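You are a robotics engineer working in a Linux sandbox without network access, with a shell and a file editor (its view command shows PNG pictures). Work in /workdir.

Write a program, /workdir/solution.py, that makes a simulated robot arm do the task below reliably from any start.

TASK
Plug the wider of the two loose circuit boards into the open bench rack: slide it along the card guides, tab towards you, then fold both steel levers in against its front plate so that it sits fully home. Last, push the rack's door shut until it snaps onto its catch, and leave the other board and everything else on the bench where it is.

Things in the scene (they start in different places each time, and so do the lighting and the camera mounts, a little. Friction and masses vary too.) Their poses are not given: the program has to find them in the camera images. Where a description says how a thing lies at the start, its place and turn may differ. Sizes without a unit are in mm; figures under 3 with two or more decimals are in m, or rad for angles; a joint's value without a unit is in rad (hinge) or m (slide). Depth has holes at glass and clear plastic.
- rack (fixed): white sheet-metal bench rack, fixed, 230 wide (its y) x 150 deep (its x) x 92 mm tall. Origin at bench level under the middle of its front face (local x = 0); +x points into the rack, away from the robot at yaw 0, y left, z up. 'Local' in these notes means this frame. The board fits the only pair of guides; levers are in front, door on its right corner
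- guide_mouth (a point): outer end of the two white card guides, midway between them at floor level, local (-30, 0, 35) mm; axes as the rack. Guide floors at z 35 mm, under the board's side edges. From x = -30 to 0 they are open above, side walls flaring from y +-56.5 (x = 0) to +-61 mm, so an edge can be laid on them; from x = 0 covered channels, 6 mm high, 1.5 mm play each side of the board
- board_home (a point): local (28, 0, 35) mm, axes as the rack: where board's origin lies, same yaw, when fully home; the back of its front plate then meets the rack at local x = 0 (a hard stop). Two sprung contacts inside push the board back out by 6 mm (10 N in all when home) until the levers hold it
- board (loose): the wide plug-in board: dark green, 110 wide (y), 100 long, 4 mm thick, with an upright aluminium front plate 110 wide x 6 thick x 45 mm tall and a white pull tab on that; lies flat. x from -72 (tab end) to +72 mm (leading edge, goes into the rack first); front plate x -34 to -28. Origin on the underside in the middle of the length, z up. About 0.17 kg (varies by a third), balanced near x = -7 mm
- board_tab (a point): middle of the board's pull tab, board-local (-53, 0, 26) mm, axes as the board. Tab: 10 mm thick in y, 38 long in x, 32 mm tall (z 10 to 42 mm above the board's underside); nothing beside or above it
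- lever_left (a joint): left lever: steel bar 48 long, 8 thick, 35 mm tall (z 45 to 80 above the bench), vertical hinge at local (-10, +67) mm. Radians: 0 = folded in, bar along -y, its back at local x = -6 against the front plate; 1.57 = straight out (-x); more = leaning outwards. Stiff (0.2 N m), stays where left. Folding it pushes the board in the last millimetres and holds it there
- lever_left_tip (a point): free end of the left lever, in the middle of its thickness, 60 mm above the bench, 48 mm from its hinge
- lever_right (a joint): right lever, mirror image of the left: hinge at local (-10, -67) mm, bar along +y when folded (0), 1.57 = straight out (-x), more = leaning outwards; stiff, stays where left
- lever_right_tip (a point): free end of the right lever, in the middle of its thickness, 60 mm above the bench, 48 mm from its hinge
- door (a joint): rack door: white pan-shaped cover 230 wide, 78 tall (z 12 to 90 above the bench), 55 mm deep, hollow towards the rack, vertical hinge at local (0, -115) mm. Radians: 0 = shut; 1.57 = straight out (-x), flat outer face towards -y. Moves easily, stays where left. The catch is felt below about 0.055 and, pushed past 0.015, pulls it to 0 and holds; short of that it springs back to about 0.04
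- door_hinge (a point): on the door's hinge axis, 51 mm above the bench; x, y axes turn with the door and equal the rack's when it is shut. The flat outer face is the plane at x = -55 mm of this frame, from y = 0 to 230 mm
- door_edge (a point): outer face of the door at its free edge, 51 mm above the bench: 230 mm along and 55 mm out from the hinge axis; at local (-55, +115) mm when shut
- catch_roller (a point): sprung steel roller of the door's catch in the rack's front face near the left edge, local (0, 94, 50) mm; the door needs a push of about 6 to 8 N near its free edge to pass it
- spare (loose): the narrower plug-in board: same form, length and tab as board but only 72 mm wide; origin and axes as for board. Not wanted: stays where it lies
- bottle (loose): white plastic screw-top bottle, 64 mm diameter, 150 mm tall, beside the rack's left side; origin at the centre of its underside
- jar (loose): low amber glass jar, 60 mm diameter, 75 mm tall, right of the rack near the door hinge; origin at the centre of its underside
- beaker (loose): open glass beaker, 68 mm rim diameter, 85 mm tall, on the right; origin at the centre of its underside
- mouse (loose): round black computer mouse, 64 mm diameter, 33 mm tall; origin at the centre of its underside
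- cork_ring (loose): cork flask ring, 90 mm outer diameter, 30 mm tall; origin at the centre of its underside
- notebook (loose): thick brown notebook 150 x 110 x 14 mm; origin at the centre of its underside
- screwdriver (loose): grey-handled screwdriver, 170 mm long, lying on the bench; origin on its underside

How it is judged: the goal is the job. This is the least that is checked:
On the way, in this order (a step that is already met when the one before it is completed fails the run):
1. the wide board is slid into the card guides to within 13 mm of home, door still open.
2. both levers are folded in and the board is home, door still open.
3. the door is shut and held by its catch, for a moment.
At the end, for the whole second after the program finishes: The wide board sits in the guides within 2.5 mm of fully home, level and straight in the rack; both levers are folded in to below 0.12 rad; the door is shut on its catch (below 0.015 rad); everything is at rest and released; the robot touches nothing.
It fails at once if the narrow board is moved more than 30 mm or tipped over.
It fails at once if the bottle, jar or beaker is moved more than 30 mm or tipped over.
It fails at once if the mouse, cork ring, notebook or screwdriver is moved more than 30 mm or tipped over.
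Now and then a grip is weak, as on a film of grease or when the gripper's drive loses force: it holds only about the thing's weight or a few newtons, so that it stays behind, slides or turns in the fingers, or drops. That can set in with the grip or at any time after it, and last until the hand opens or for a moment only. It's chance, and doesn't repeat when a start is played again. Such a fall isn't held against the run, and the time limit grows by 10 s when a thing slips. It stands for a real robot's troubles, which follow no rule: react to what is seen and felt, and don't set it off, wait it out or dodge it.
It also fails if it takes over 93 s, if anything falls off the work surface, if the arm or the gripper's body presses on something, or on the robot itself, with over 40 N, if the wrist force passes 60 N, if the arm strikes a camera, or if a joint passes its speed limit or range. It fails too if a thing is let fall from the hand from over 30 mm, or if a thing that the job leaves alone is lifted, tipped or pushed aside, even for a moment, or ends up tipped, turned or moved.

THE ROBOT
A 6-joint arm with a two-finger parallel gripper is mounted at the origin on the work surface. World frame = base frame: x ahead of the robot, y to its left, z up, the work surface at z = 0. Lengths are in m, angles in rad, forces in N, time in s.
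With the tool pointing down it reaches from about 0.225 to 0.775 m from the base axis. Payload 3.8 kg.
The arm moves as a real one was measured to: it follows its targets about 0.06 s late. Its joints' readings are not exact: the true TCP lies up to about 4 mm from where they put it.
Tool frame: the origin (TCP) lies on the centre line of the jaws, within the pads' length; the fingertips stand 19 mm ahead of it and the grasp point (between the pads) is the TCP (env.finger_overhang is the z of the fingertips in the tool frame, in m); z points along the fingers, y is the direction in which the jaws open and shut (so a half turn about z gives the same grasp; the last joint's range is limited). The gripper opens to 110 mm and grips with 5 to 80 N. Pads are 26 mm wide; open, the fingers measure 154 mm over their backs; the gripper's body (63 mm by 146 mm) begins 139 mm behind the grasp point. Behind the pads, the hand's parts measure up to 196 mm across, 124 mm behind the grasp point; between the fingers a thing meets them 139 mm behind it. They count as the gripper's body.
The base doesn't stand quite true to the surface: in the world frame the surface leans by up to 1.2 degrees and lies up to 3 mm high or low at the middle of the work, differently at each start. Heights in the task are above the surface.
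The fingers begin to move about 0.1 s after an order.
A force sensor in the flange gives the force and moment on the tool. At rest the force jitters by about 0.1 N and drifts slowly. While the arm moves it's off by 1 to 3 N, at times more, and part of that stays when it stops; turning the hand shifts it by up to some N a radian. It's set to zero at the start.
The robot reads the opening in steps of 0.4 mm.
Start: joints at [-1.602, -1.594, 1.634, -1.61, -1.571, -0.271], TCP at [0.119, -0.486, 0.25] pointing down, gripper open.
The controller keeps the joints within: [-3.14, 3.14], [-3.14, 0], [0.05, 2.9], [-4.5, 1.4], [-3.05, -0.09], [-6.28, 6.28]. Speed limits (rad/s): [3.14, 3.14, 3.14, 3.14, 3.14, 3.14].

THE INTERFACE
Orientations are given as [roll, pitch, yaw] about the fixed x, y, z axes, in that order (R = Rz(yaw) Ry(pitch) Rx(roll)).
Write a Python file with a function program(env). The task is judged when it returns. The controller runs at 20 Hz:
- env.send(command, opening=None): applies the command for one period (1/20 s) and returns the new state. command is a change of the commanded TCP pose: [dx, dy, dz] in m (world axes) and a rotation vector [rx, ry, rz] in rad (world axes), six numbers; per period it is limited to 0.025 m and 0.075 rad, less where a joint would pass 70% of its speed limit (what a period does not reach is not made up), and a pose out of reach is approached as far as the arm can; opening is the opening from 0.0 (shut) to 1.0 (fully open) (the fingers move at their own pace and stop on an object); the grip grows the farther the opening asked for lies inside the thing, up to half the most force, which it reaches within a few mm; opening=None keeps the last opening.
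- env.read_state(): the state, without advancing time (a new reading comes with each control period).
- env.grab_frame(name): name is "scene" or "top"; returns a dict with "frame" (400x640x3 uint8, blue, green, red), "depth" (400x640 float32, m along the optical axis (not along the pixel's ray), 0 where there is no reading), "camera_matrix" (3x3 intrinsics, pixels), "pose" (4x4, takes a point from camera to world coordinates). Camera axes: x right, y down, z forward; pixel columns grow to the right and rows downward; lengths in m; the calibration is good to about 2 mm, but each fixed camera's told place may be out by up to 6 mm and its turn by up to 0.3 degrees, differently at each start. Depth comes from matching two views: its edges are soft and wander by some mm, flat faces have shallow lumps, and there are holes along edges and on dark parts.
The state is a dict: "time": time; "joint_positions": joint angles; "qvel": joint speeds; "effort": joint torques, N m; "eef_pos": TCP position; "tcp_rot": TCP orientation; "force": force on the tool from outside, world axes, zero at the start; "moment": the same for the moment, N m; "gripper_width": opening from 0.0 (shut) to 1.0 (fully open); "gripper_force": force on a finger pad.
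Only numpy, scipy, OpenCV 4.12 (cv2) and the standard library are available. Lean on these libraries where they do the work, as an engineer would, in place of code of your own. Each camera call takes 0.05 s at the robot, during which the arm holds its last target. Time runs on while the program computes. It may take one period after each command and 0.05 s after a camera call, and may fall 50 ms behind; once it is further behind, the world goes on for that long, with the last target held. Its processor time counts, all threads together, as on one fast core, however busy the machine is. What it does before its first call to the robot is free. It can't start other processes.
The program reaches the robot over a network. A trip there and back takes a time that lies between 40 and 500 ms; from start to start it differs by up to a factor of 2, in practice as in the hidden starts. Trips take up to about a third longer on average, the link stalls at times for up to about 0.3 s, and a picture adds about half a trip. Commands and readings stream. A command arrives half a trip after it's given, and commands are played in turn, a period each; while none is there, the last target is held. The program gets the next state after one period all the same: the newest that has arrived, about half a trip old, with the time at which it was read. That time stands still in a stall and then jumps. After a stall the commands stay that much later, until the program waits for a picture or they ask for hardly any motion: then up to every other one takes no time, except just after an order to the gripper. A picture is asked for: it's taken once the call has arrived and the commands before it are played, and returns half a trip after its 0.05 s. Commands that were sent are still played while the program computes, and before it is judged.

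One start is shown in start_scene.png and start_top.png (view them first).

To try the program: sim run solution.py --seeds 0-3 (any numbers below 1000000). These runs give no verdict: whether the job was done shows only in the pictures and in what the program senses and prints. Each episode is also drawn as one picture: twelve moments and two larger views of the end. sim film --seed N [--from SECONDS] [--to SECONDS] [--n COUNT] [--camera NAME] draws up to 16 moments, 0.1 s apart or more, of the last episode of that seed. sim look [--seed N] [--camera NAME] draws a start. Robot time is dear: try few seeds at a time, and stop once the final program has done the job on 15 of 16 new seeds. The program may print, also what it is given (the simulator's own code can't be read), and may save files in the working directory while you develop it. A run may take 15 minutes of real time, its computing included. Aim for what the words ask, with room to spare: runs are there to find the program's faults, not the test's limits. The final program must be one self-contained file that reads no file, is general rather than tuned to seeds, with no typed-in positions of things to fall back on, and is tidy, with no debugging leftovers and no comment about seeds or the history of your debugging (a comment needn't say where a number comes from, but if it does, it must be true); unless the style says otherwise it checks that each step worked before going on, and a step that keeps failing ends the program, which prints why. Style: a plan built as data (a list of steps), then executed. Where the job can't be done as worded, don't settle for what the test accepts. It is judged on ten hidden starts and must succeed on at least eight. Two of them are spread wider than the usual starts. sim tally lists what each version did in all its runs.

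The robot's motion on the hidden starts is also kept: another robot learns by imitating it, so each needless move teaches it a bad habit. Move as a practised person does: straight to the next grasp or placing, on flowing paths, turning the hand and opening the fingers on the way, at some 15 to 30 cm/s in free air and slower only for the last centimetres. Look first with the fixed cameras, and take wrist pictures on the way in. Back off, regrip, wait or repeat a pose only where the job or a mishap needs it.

View /workdir/start_scene.png

View /workdir/start_top.png

```bash
cd /workdir; ls -la; sim --help; sim run --help; sim film --help; sim look --help; nproc; python3 -c "import numpy, scipy, cv2; print(numpy.__version__, scipy.__version__)"; python3 -c "import matplotlib"
```

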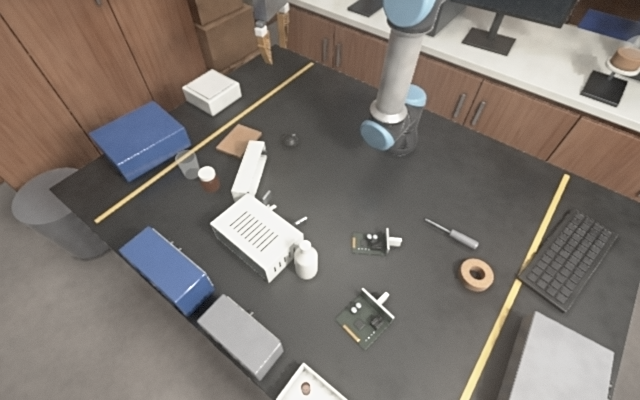

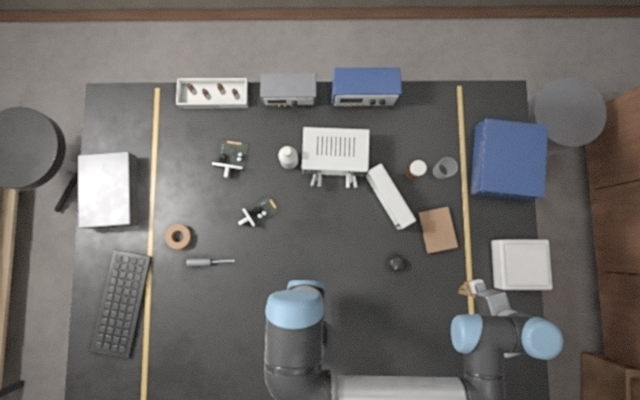

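```text
total 672
drwxr-xr-x  3 agent agent   4096 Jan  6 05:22 .
drwxr-xr-x 23 root  root    4096 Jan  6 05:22 ..
drwxr-xr-x  2 agent agent   4096 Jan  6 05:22 pics
-rw-r--r--  1 agent agent 347767 Jan  1  1970 start_scene.png
-rw-r--r--  1 agent agent 325542 Jan  1  1970 start_top.png
usage: sim [-h] {run,look,film,tally} ...

positional arguments:
  {run,look,film,tally}

options:
  -h, --help            show this help message and exit
usage: sim run [-h] [--seeds SEEDS] [--film] program

positional arguments:
  program

options:
  -h, --help     show this help message and exit
  --seeds SEEDS
  --film
usage: sim film [-h] [--seed SEED] [--from START] [--to STOP] [--n N]
                [--camera CAMERA]

options:
  -h, --help       show this help message and exit
  --seed SEED
  --from START
  --to STOP
  --n N
  --camera CAMERA
usage: sim look [-h] [--seed SEED] [--camera CAMERA]

options:
  -h, --help       show this help message and exit
  --seed SEED
  --camera CAMERA
4
2.3.5 1.16.1
Traceback (most recent call last):
  File "<string>", line 1, in <module>
    import matplotlib
ModuleNotFoundError: No module named 'matplotlib'
```

```bash
cd /workdir; mkdir -p data; cat > cap.py <<'E'
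import numpy as np, pickle, time, os
def program(env):
    s=env.read_state(); print(s, env.finger_overhang, [a for a in dir(env) if not a.startswith('_')])
    fr=[]
    for n in ['top','scene','top','scene']:
        fr.append(env.grab_frame(n)); print(env.read_state()['time'])
    print(fr[0]['camera_matrix'],fr[0]['pose'],fr[1]['camera_matrix'],fr[1]['pose'])
    k=len(os.listdir('/workdir/data'))
    pickle.dump(fr,open('/workdir/data/f%d_%d.pkl'%(k,os.getpid()),'wb'))
E
time sim run cap.py --seeds 0; ls data pics
```

```text
seed 0: ran (2.13 s)
  peaks (forces smoothed over 0.04 s; joint_speed as a share of its limit): {'wrist_N': 0.03, 'joint_speed': 0.0}
  printed:
    {'time': 0.0, 'joint_positions': array([-1.6023  , -1.594308,  1.633812, -1.610304, -1.5708  , -0.271308]), 'qvel': array([ 0.00068571, -0.00053478, -0.00208708, -0.00019604, -0.00202321,
            0.00015038]), 'effort': array([-1.26586871e-01, -2.30184835e+01, -2.45962872e+01, -2.88469656e+00,
            7.53366927e-03,  1.57952746e-02]), 'eef_pos': array([ 0.1187594 , -0.48568555,  0.25010136]), 'tcp_rot': array([-3.14158813e+00,  2.55445470e-06,  1.81060065e+00]), 'force': array([0., 0., 0.]), 'moment': array([-5.95190187e-05, -8.37451608e-04,  5.06583187e-04]), 'gripper_force': 0.0, 'gripper_width': 1.0015384615384615} 0.019 ['MotionError', 'finger_overhang', 'grab_frame', 'read_state', 'send']
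    0.1583
    0.3667
    0.575
    0.7833
    [[383.1323724    0.         311.93536458]
     [  0.         383.1323724  203.88284371]
     [  0.           0.           1.        ]] [[-0.00733428 -0.99188831  0.12690072  0.29370886]
     [-0.99992633  0.00850212  0.00866356 -0.0585001 ]
     [-0.0096722  -0.12682783 -0.99187759  1.37798904]
     [ 0.          0.          0.          1.        ]] [[344.69237651   0.         313.92313449]
     [  0.         344.69237651 203.85785888]
     [  0.           0.           1.        ]] [[-0.58692188  0.65448242 -0.47662928  0.97569492]
     [ 0.80946659  0.48664779 -0.32853883  0.33425887]
     [ 0.0169277  -0.5786421  -0.81540589  0.96718671]
     [ 0.          0.          0.          1.        ]]
1 run
data:
f0_865.pkl

pics:

real	0m3.136s
user	0m0.027s
sys	0m0.000s
```

```bash
cd /workdir; rm data/*; sed -i 's/^    s=env.*$//; s/; print(env.read.*//; s/^    print(fr.*//; s/f%d_%d.pkl.%(k,os.getpid())/f%d.pkl'"'"'%k/' cap.py; cat cap.py; for s in 0 1 2 3 4 5 6 7; do sim run cap.py --seeds $s >/dev/null; done; ls data pics; sim tally
cat > v.py <<'E'
import pickle,cv2,numpy as np
ims=[]
for k in range(8):
    fr=pickle.load(open(f'data/f{k}.pkl','rb'))
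    ims.append(np.hstack([fr[0]['frame'],fr[1]['frame']]))
cv2.imwrite('a.png',np.vstack(ims[:4]));cv2.imwrite('b.png',np.vstack(ims[4:]))
E
python3 v.py
```

View /workdir/a.png

View /workdir/b.png

```text
import numpy as np, pickle, time, os
def program(env):

    fr=[]
    for n in ['top','scene','top','scene']:
        fr.append(env.grab_frame(n))

    k=len(os.listdir('/workdir/data'))
    pickle.dump(fr,open('/workdir/data/f%d.pkl'%k,'wb'))
data:
f0.pkl
f1.pkl
f2.pkl
f3.pkl
f4.pkl
f5.pkl
f6.pkl
f7.pkl

pics:
version 1, cap.py: 1 runs, on seeds 0; peak wrist force 0 N, highest fall 0 mm, largest shift of a thing to be left alone 0 mm
version 2, cap.py: 8 runs, on seeds 0-7; peak wrist force 0 N, highest fall 0 mm, largest shift of a thing to be left alone 0 mm
The program as it stands hasn't run.
```

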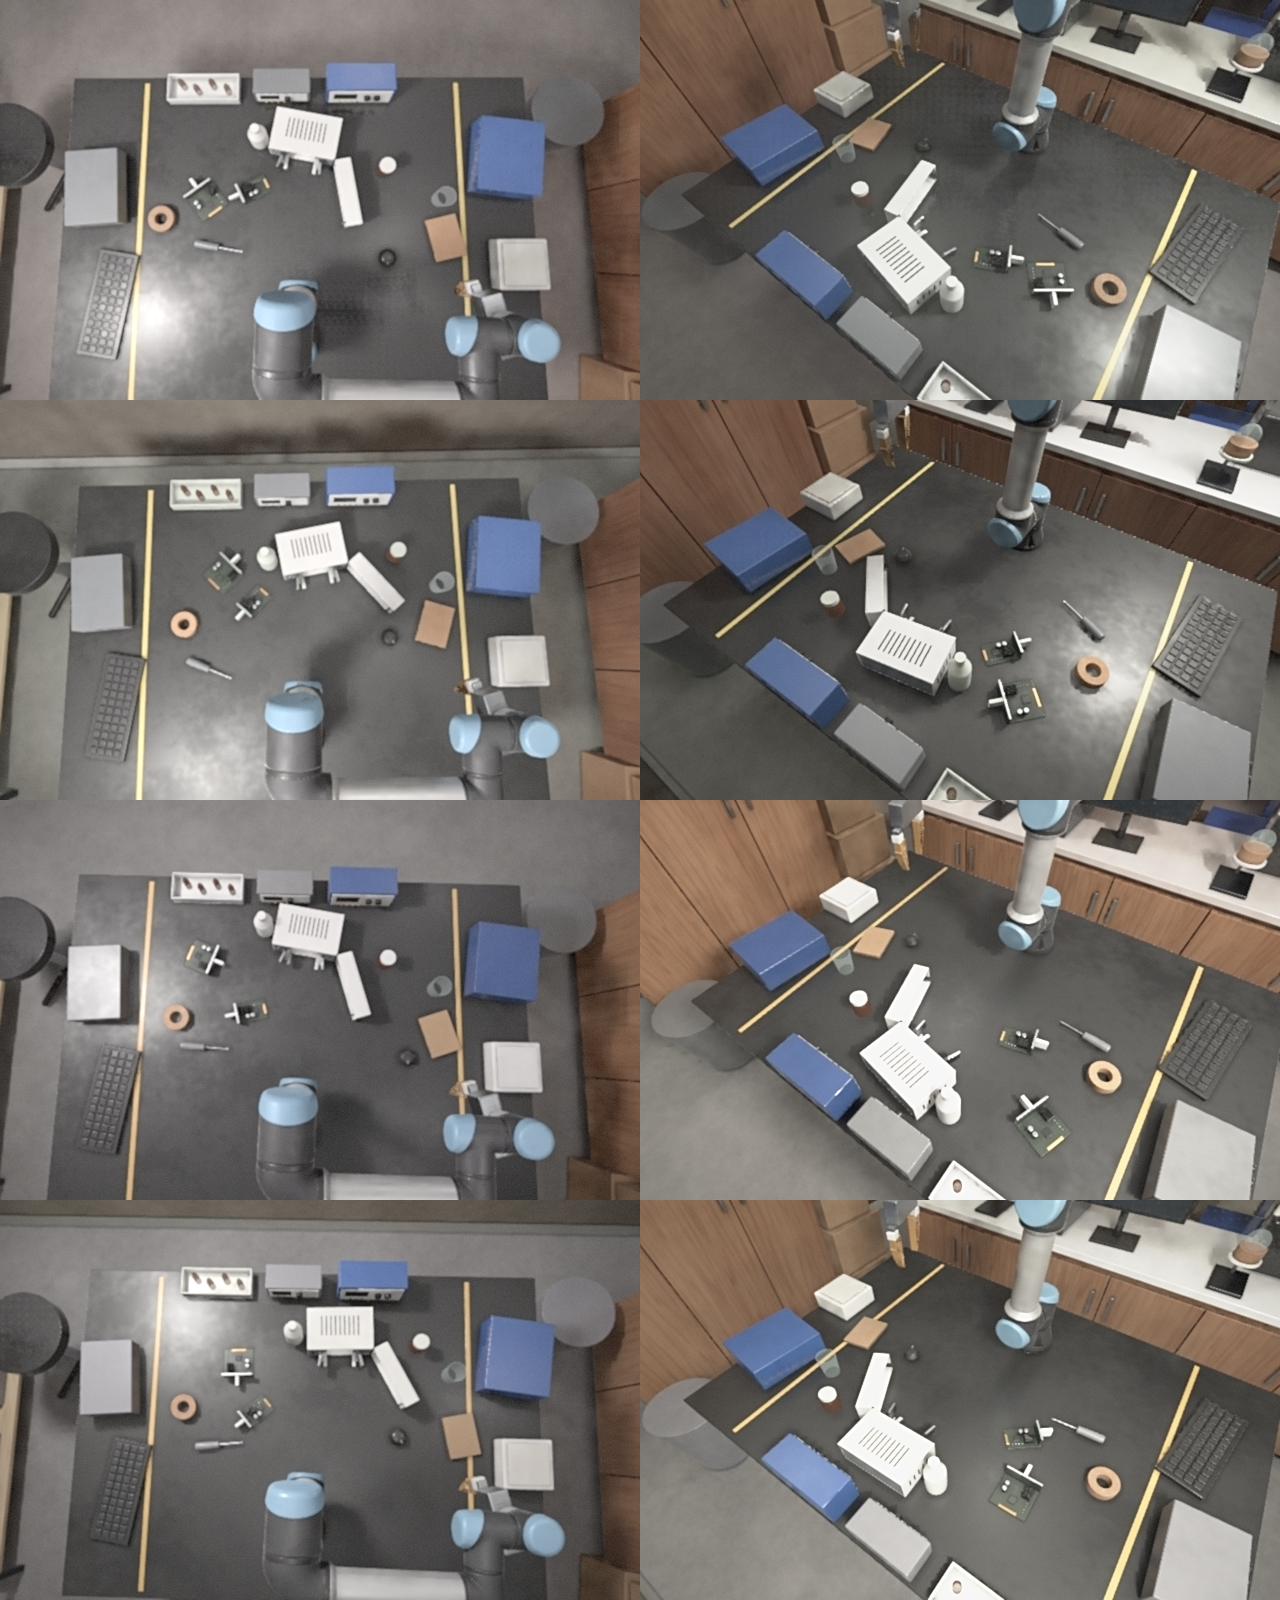

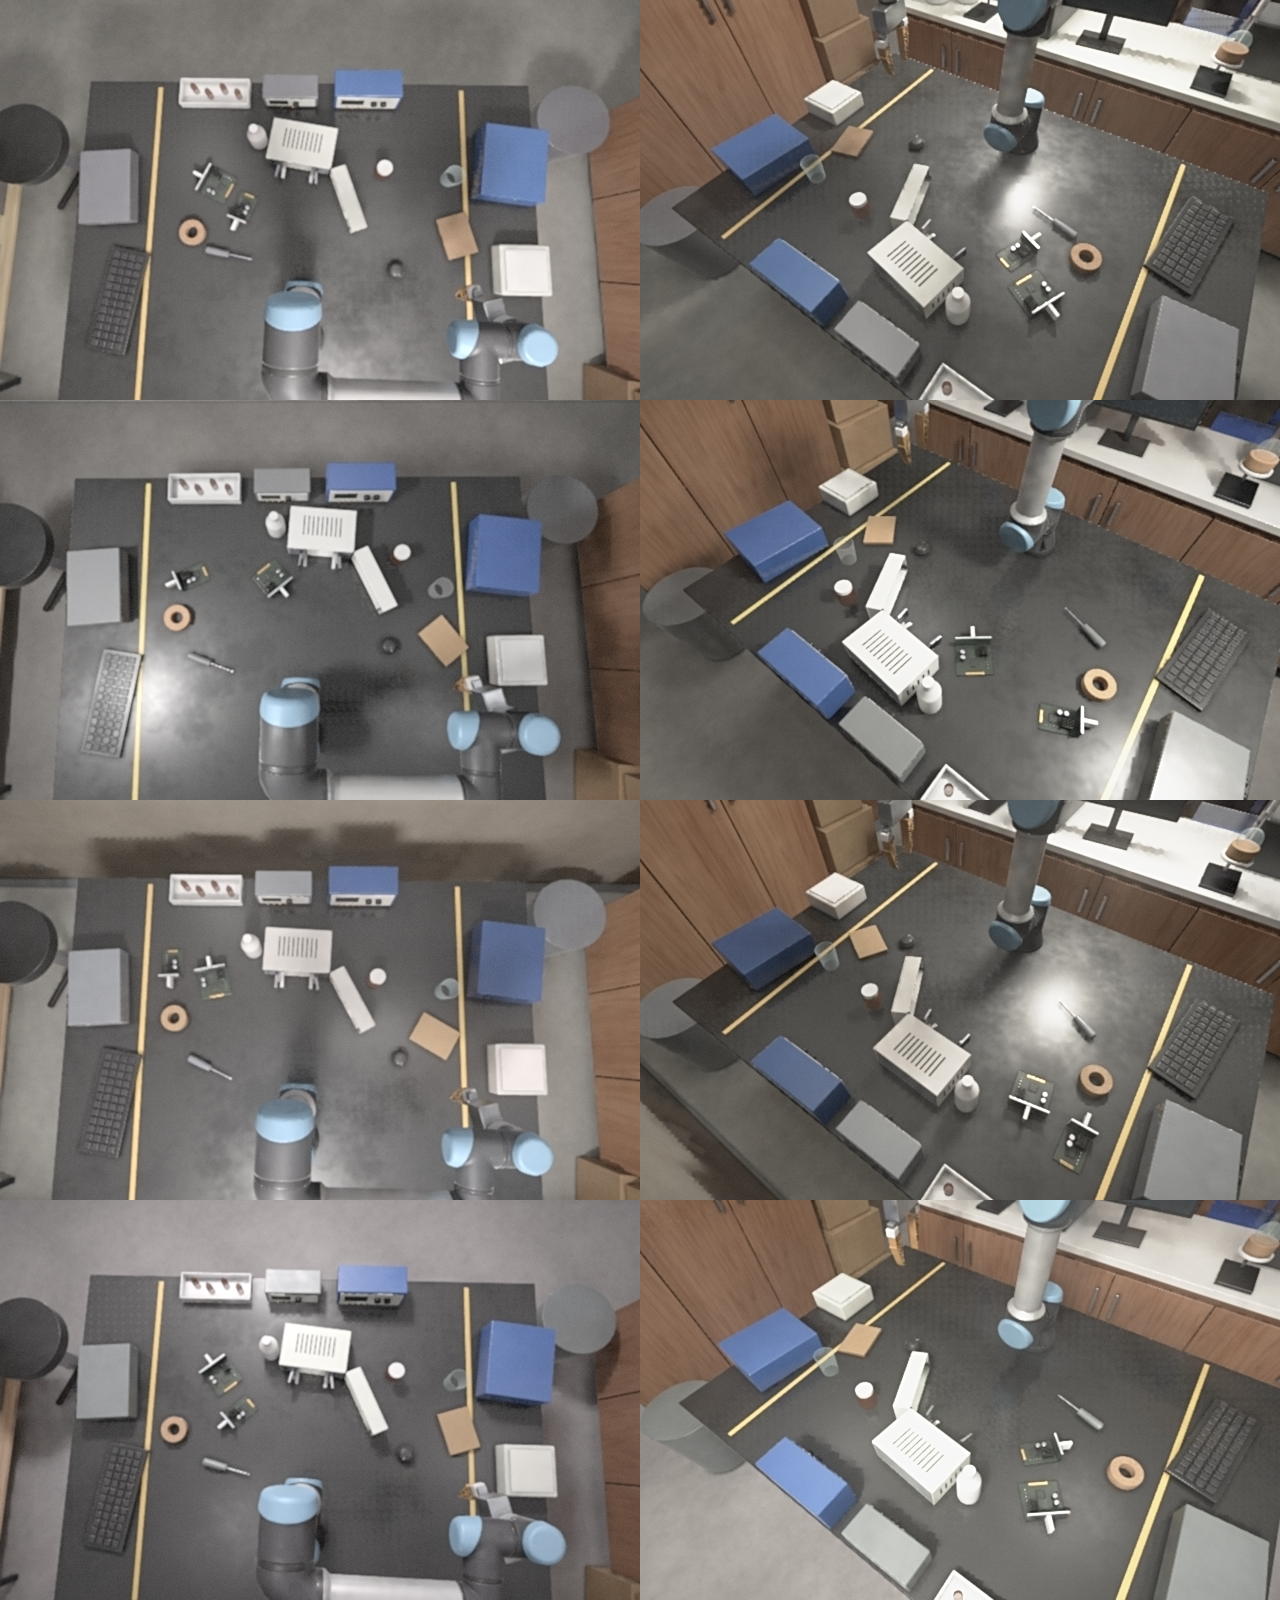

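```bash
cd /workdir; cat > v2.py <<'E'
import pickle,cv2,numpy as np,sys
def cloud(f):
    K=f['camera_matrix'];d=f['depth'];v,u=np.indices(d.shape)
    P=np.stack([(u-K[0,2])/K[0,0]*d,(v-K[1,2])/K[1,1]*d,d],-1)
    return P@f['pose'][:3,:3].T+f['pose'][:3,3]
k=int(sys.argv[1])
fr=pickle.load(open(f'data/f{k}.pkl','rb'))
rows=[]
for f,(x0,y0) in zip(fr[:2],[(170,90),(200,150)]):
    P=cloud(f); ok=f['depth']>0
    m=ok&(abs(P[...,2])<.02)&(P[...,0]>.1)&(P[...,0]<.8)&(abs(P[...,1])<.5)
    for t in (.01,.005,.004):
        A=np.c_[P[m][:,:2],np.ones(m.sum())];c=np.linalg.lstsq(A,P[m][:,2],rcond=None)[0]
        h=P[...,2]-(P[...,0]*c[0]+P[...,1]*c[1]+c[2]); m&=abs(h)<t*2
    print(c,h[m].std())
    H=cv2.applyColorMap(np.clip((h+.01)/.12*255,0,255).astype(np.uint8),cv2.COLORMAP_TURBO);H[~ok]=0
    r=[cv2.resize(a[y0:y0+160,x0:x0+240],None,fx=4,fy=4,interpolation=i) for a,i in ((f['frame'],cv2.INTER_CUBIC),(H,0))]
    rows.append(np.hstack(r))
cv2.imwrite('a.png',np.vstack(rows))
print(np.abs(fr[0]['depth']-fr[2]['depth'])[100:250,200:400].mean(),np.median(np.abs(fr[0]['depth']-fr[2]['depth'])[100:250,200:400]),np.abs(fr[0]['frame'].astype(float)-fr[2]['frame']).mean())
E
python3 v2.py 0; cp a.png b.png; python3 v2.py 3; sim look --seed 0 --camera wrist; sim look --seed 0; ls pics
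```

View /workdir/a.png

View /workdir/b.png

```text
[-0.00060341  0.01269999  0.00073019] 0.0033525798779584963
[-0.00500547  0.01446589  0.00695533] 0.002547625551709759
0.033799943 0.0032337904 2.1313723958333335
[ 0.01813701  0.0028867  -0.00536618] 0.0033571464515998006
[ 0.02097672  0.00420806 -0.00751389] 0.0025187084183133546
0.034223262 0.0032743812 2.328052083333333
picture: /workdir/pics/look_2.png
look_2.png
refused: cameras: scene, top
```

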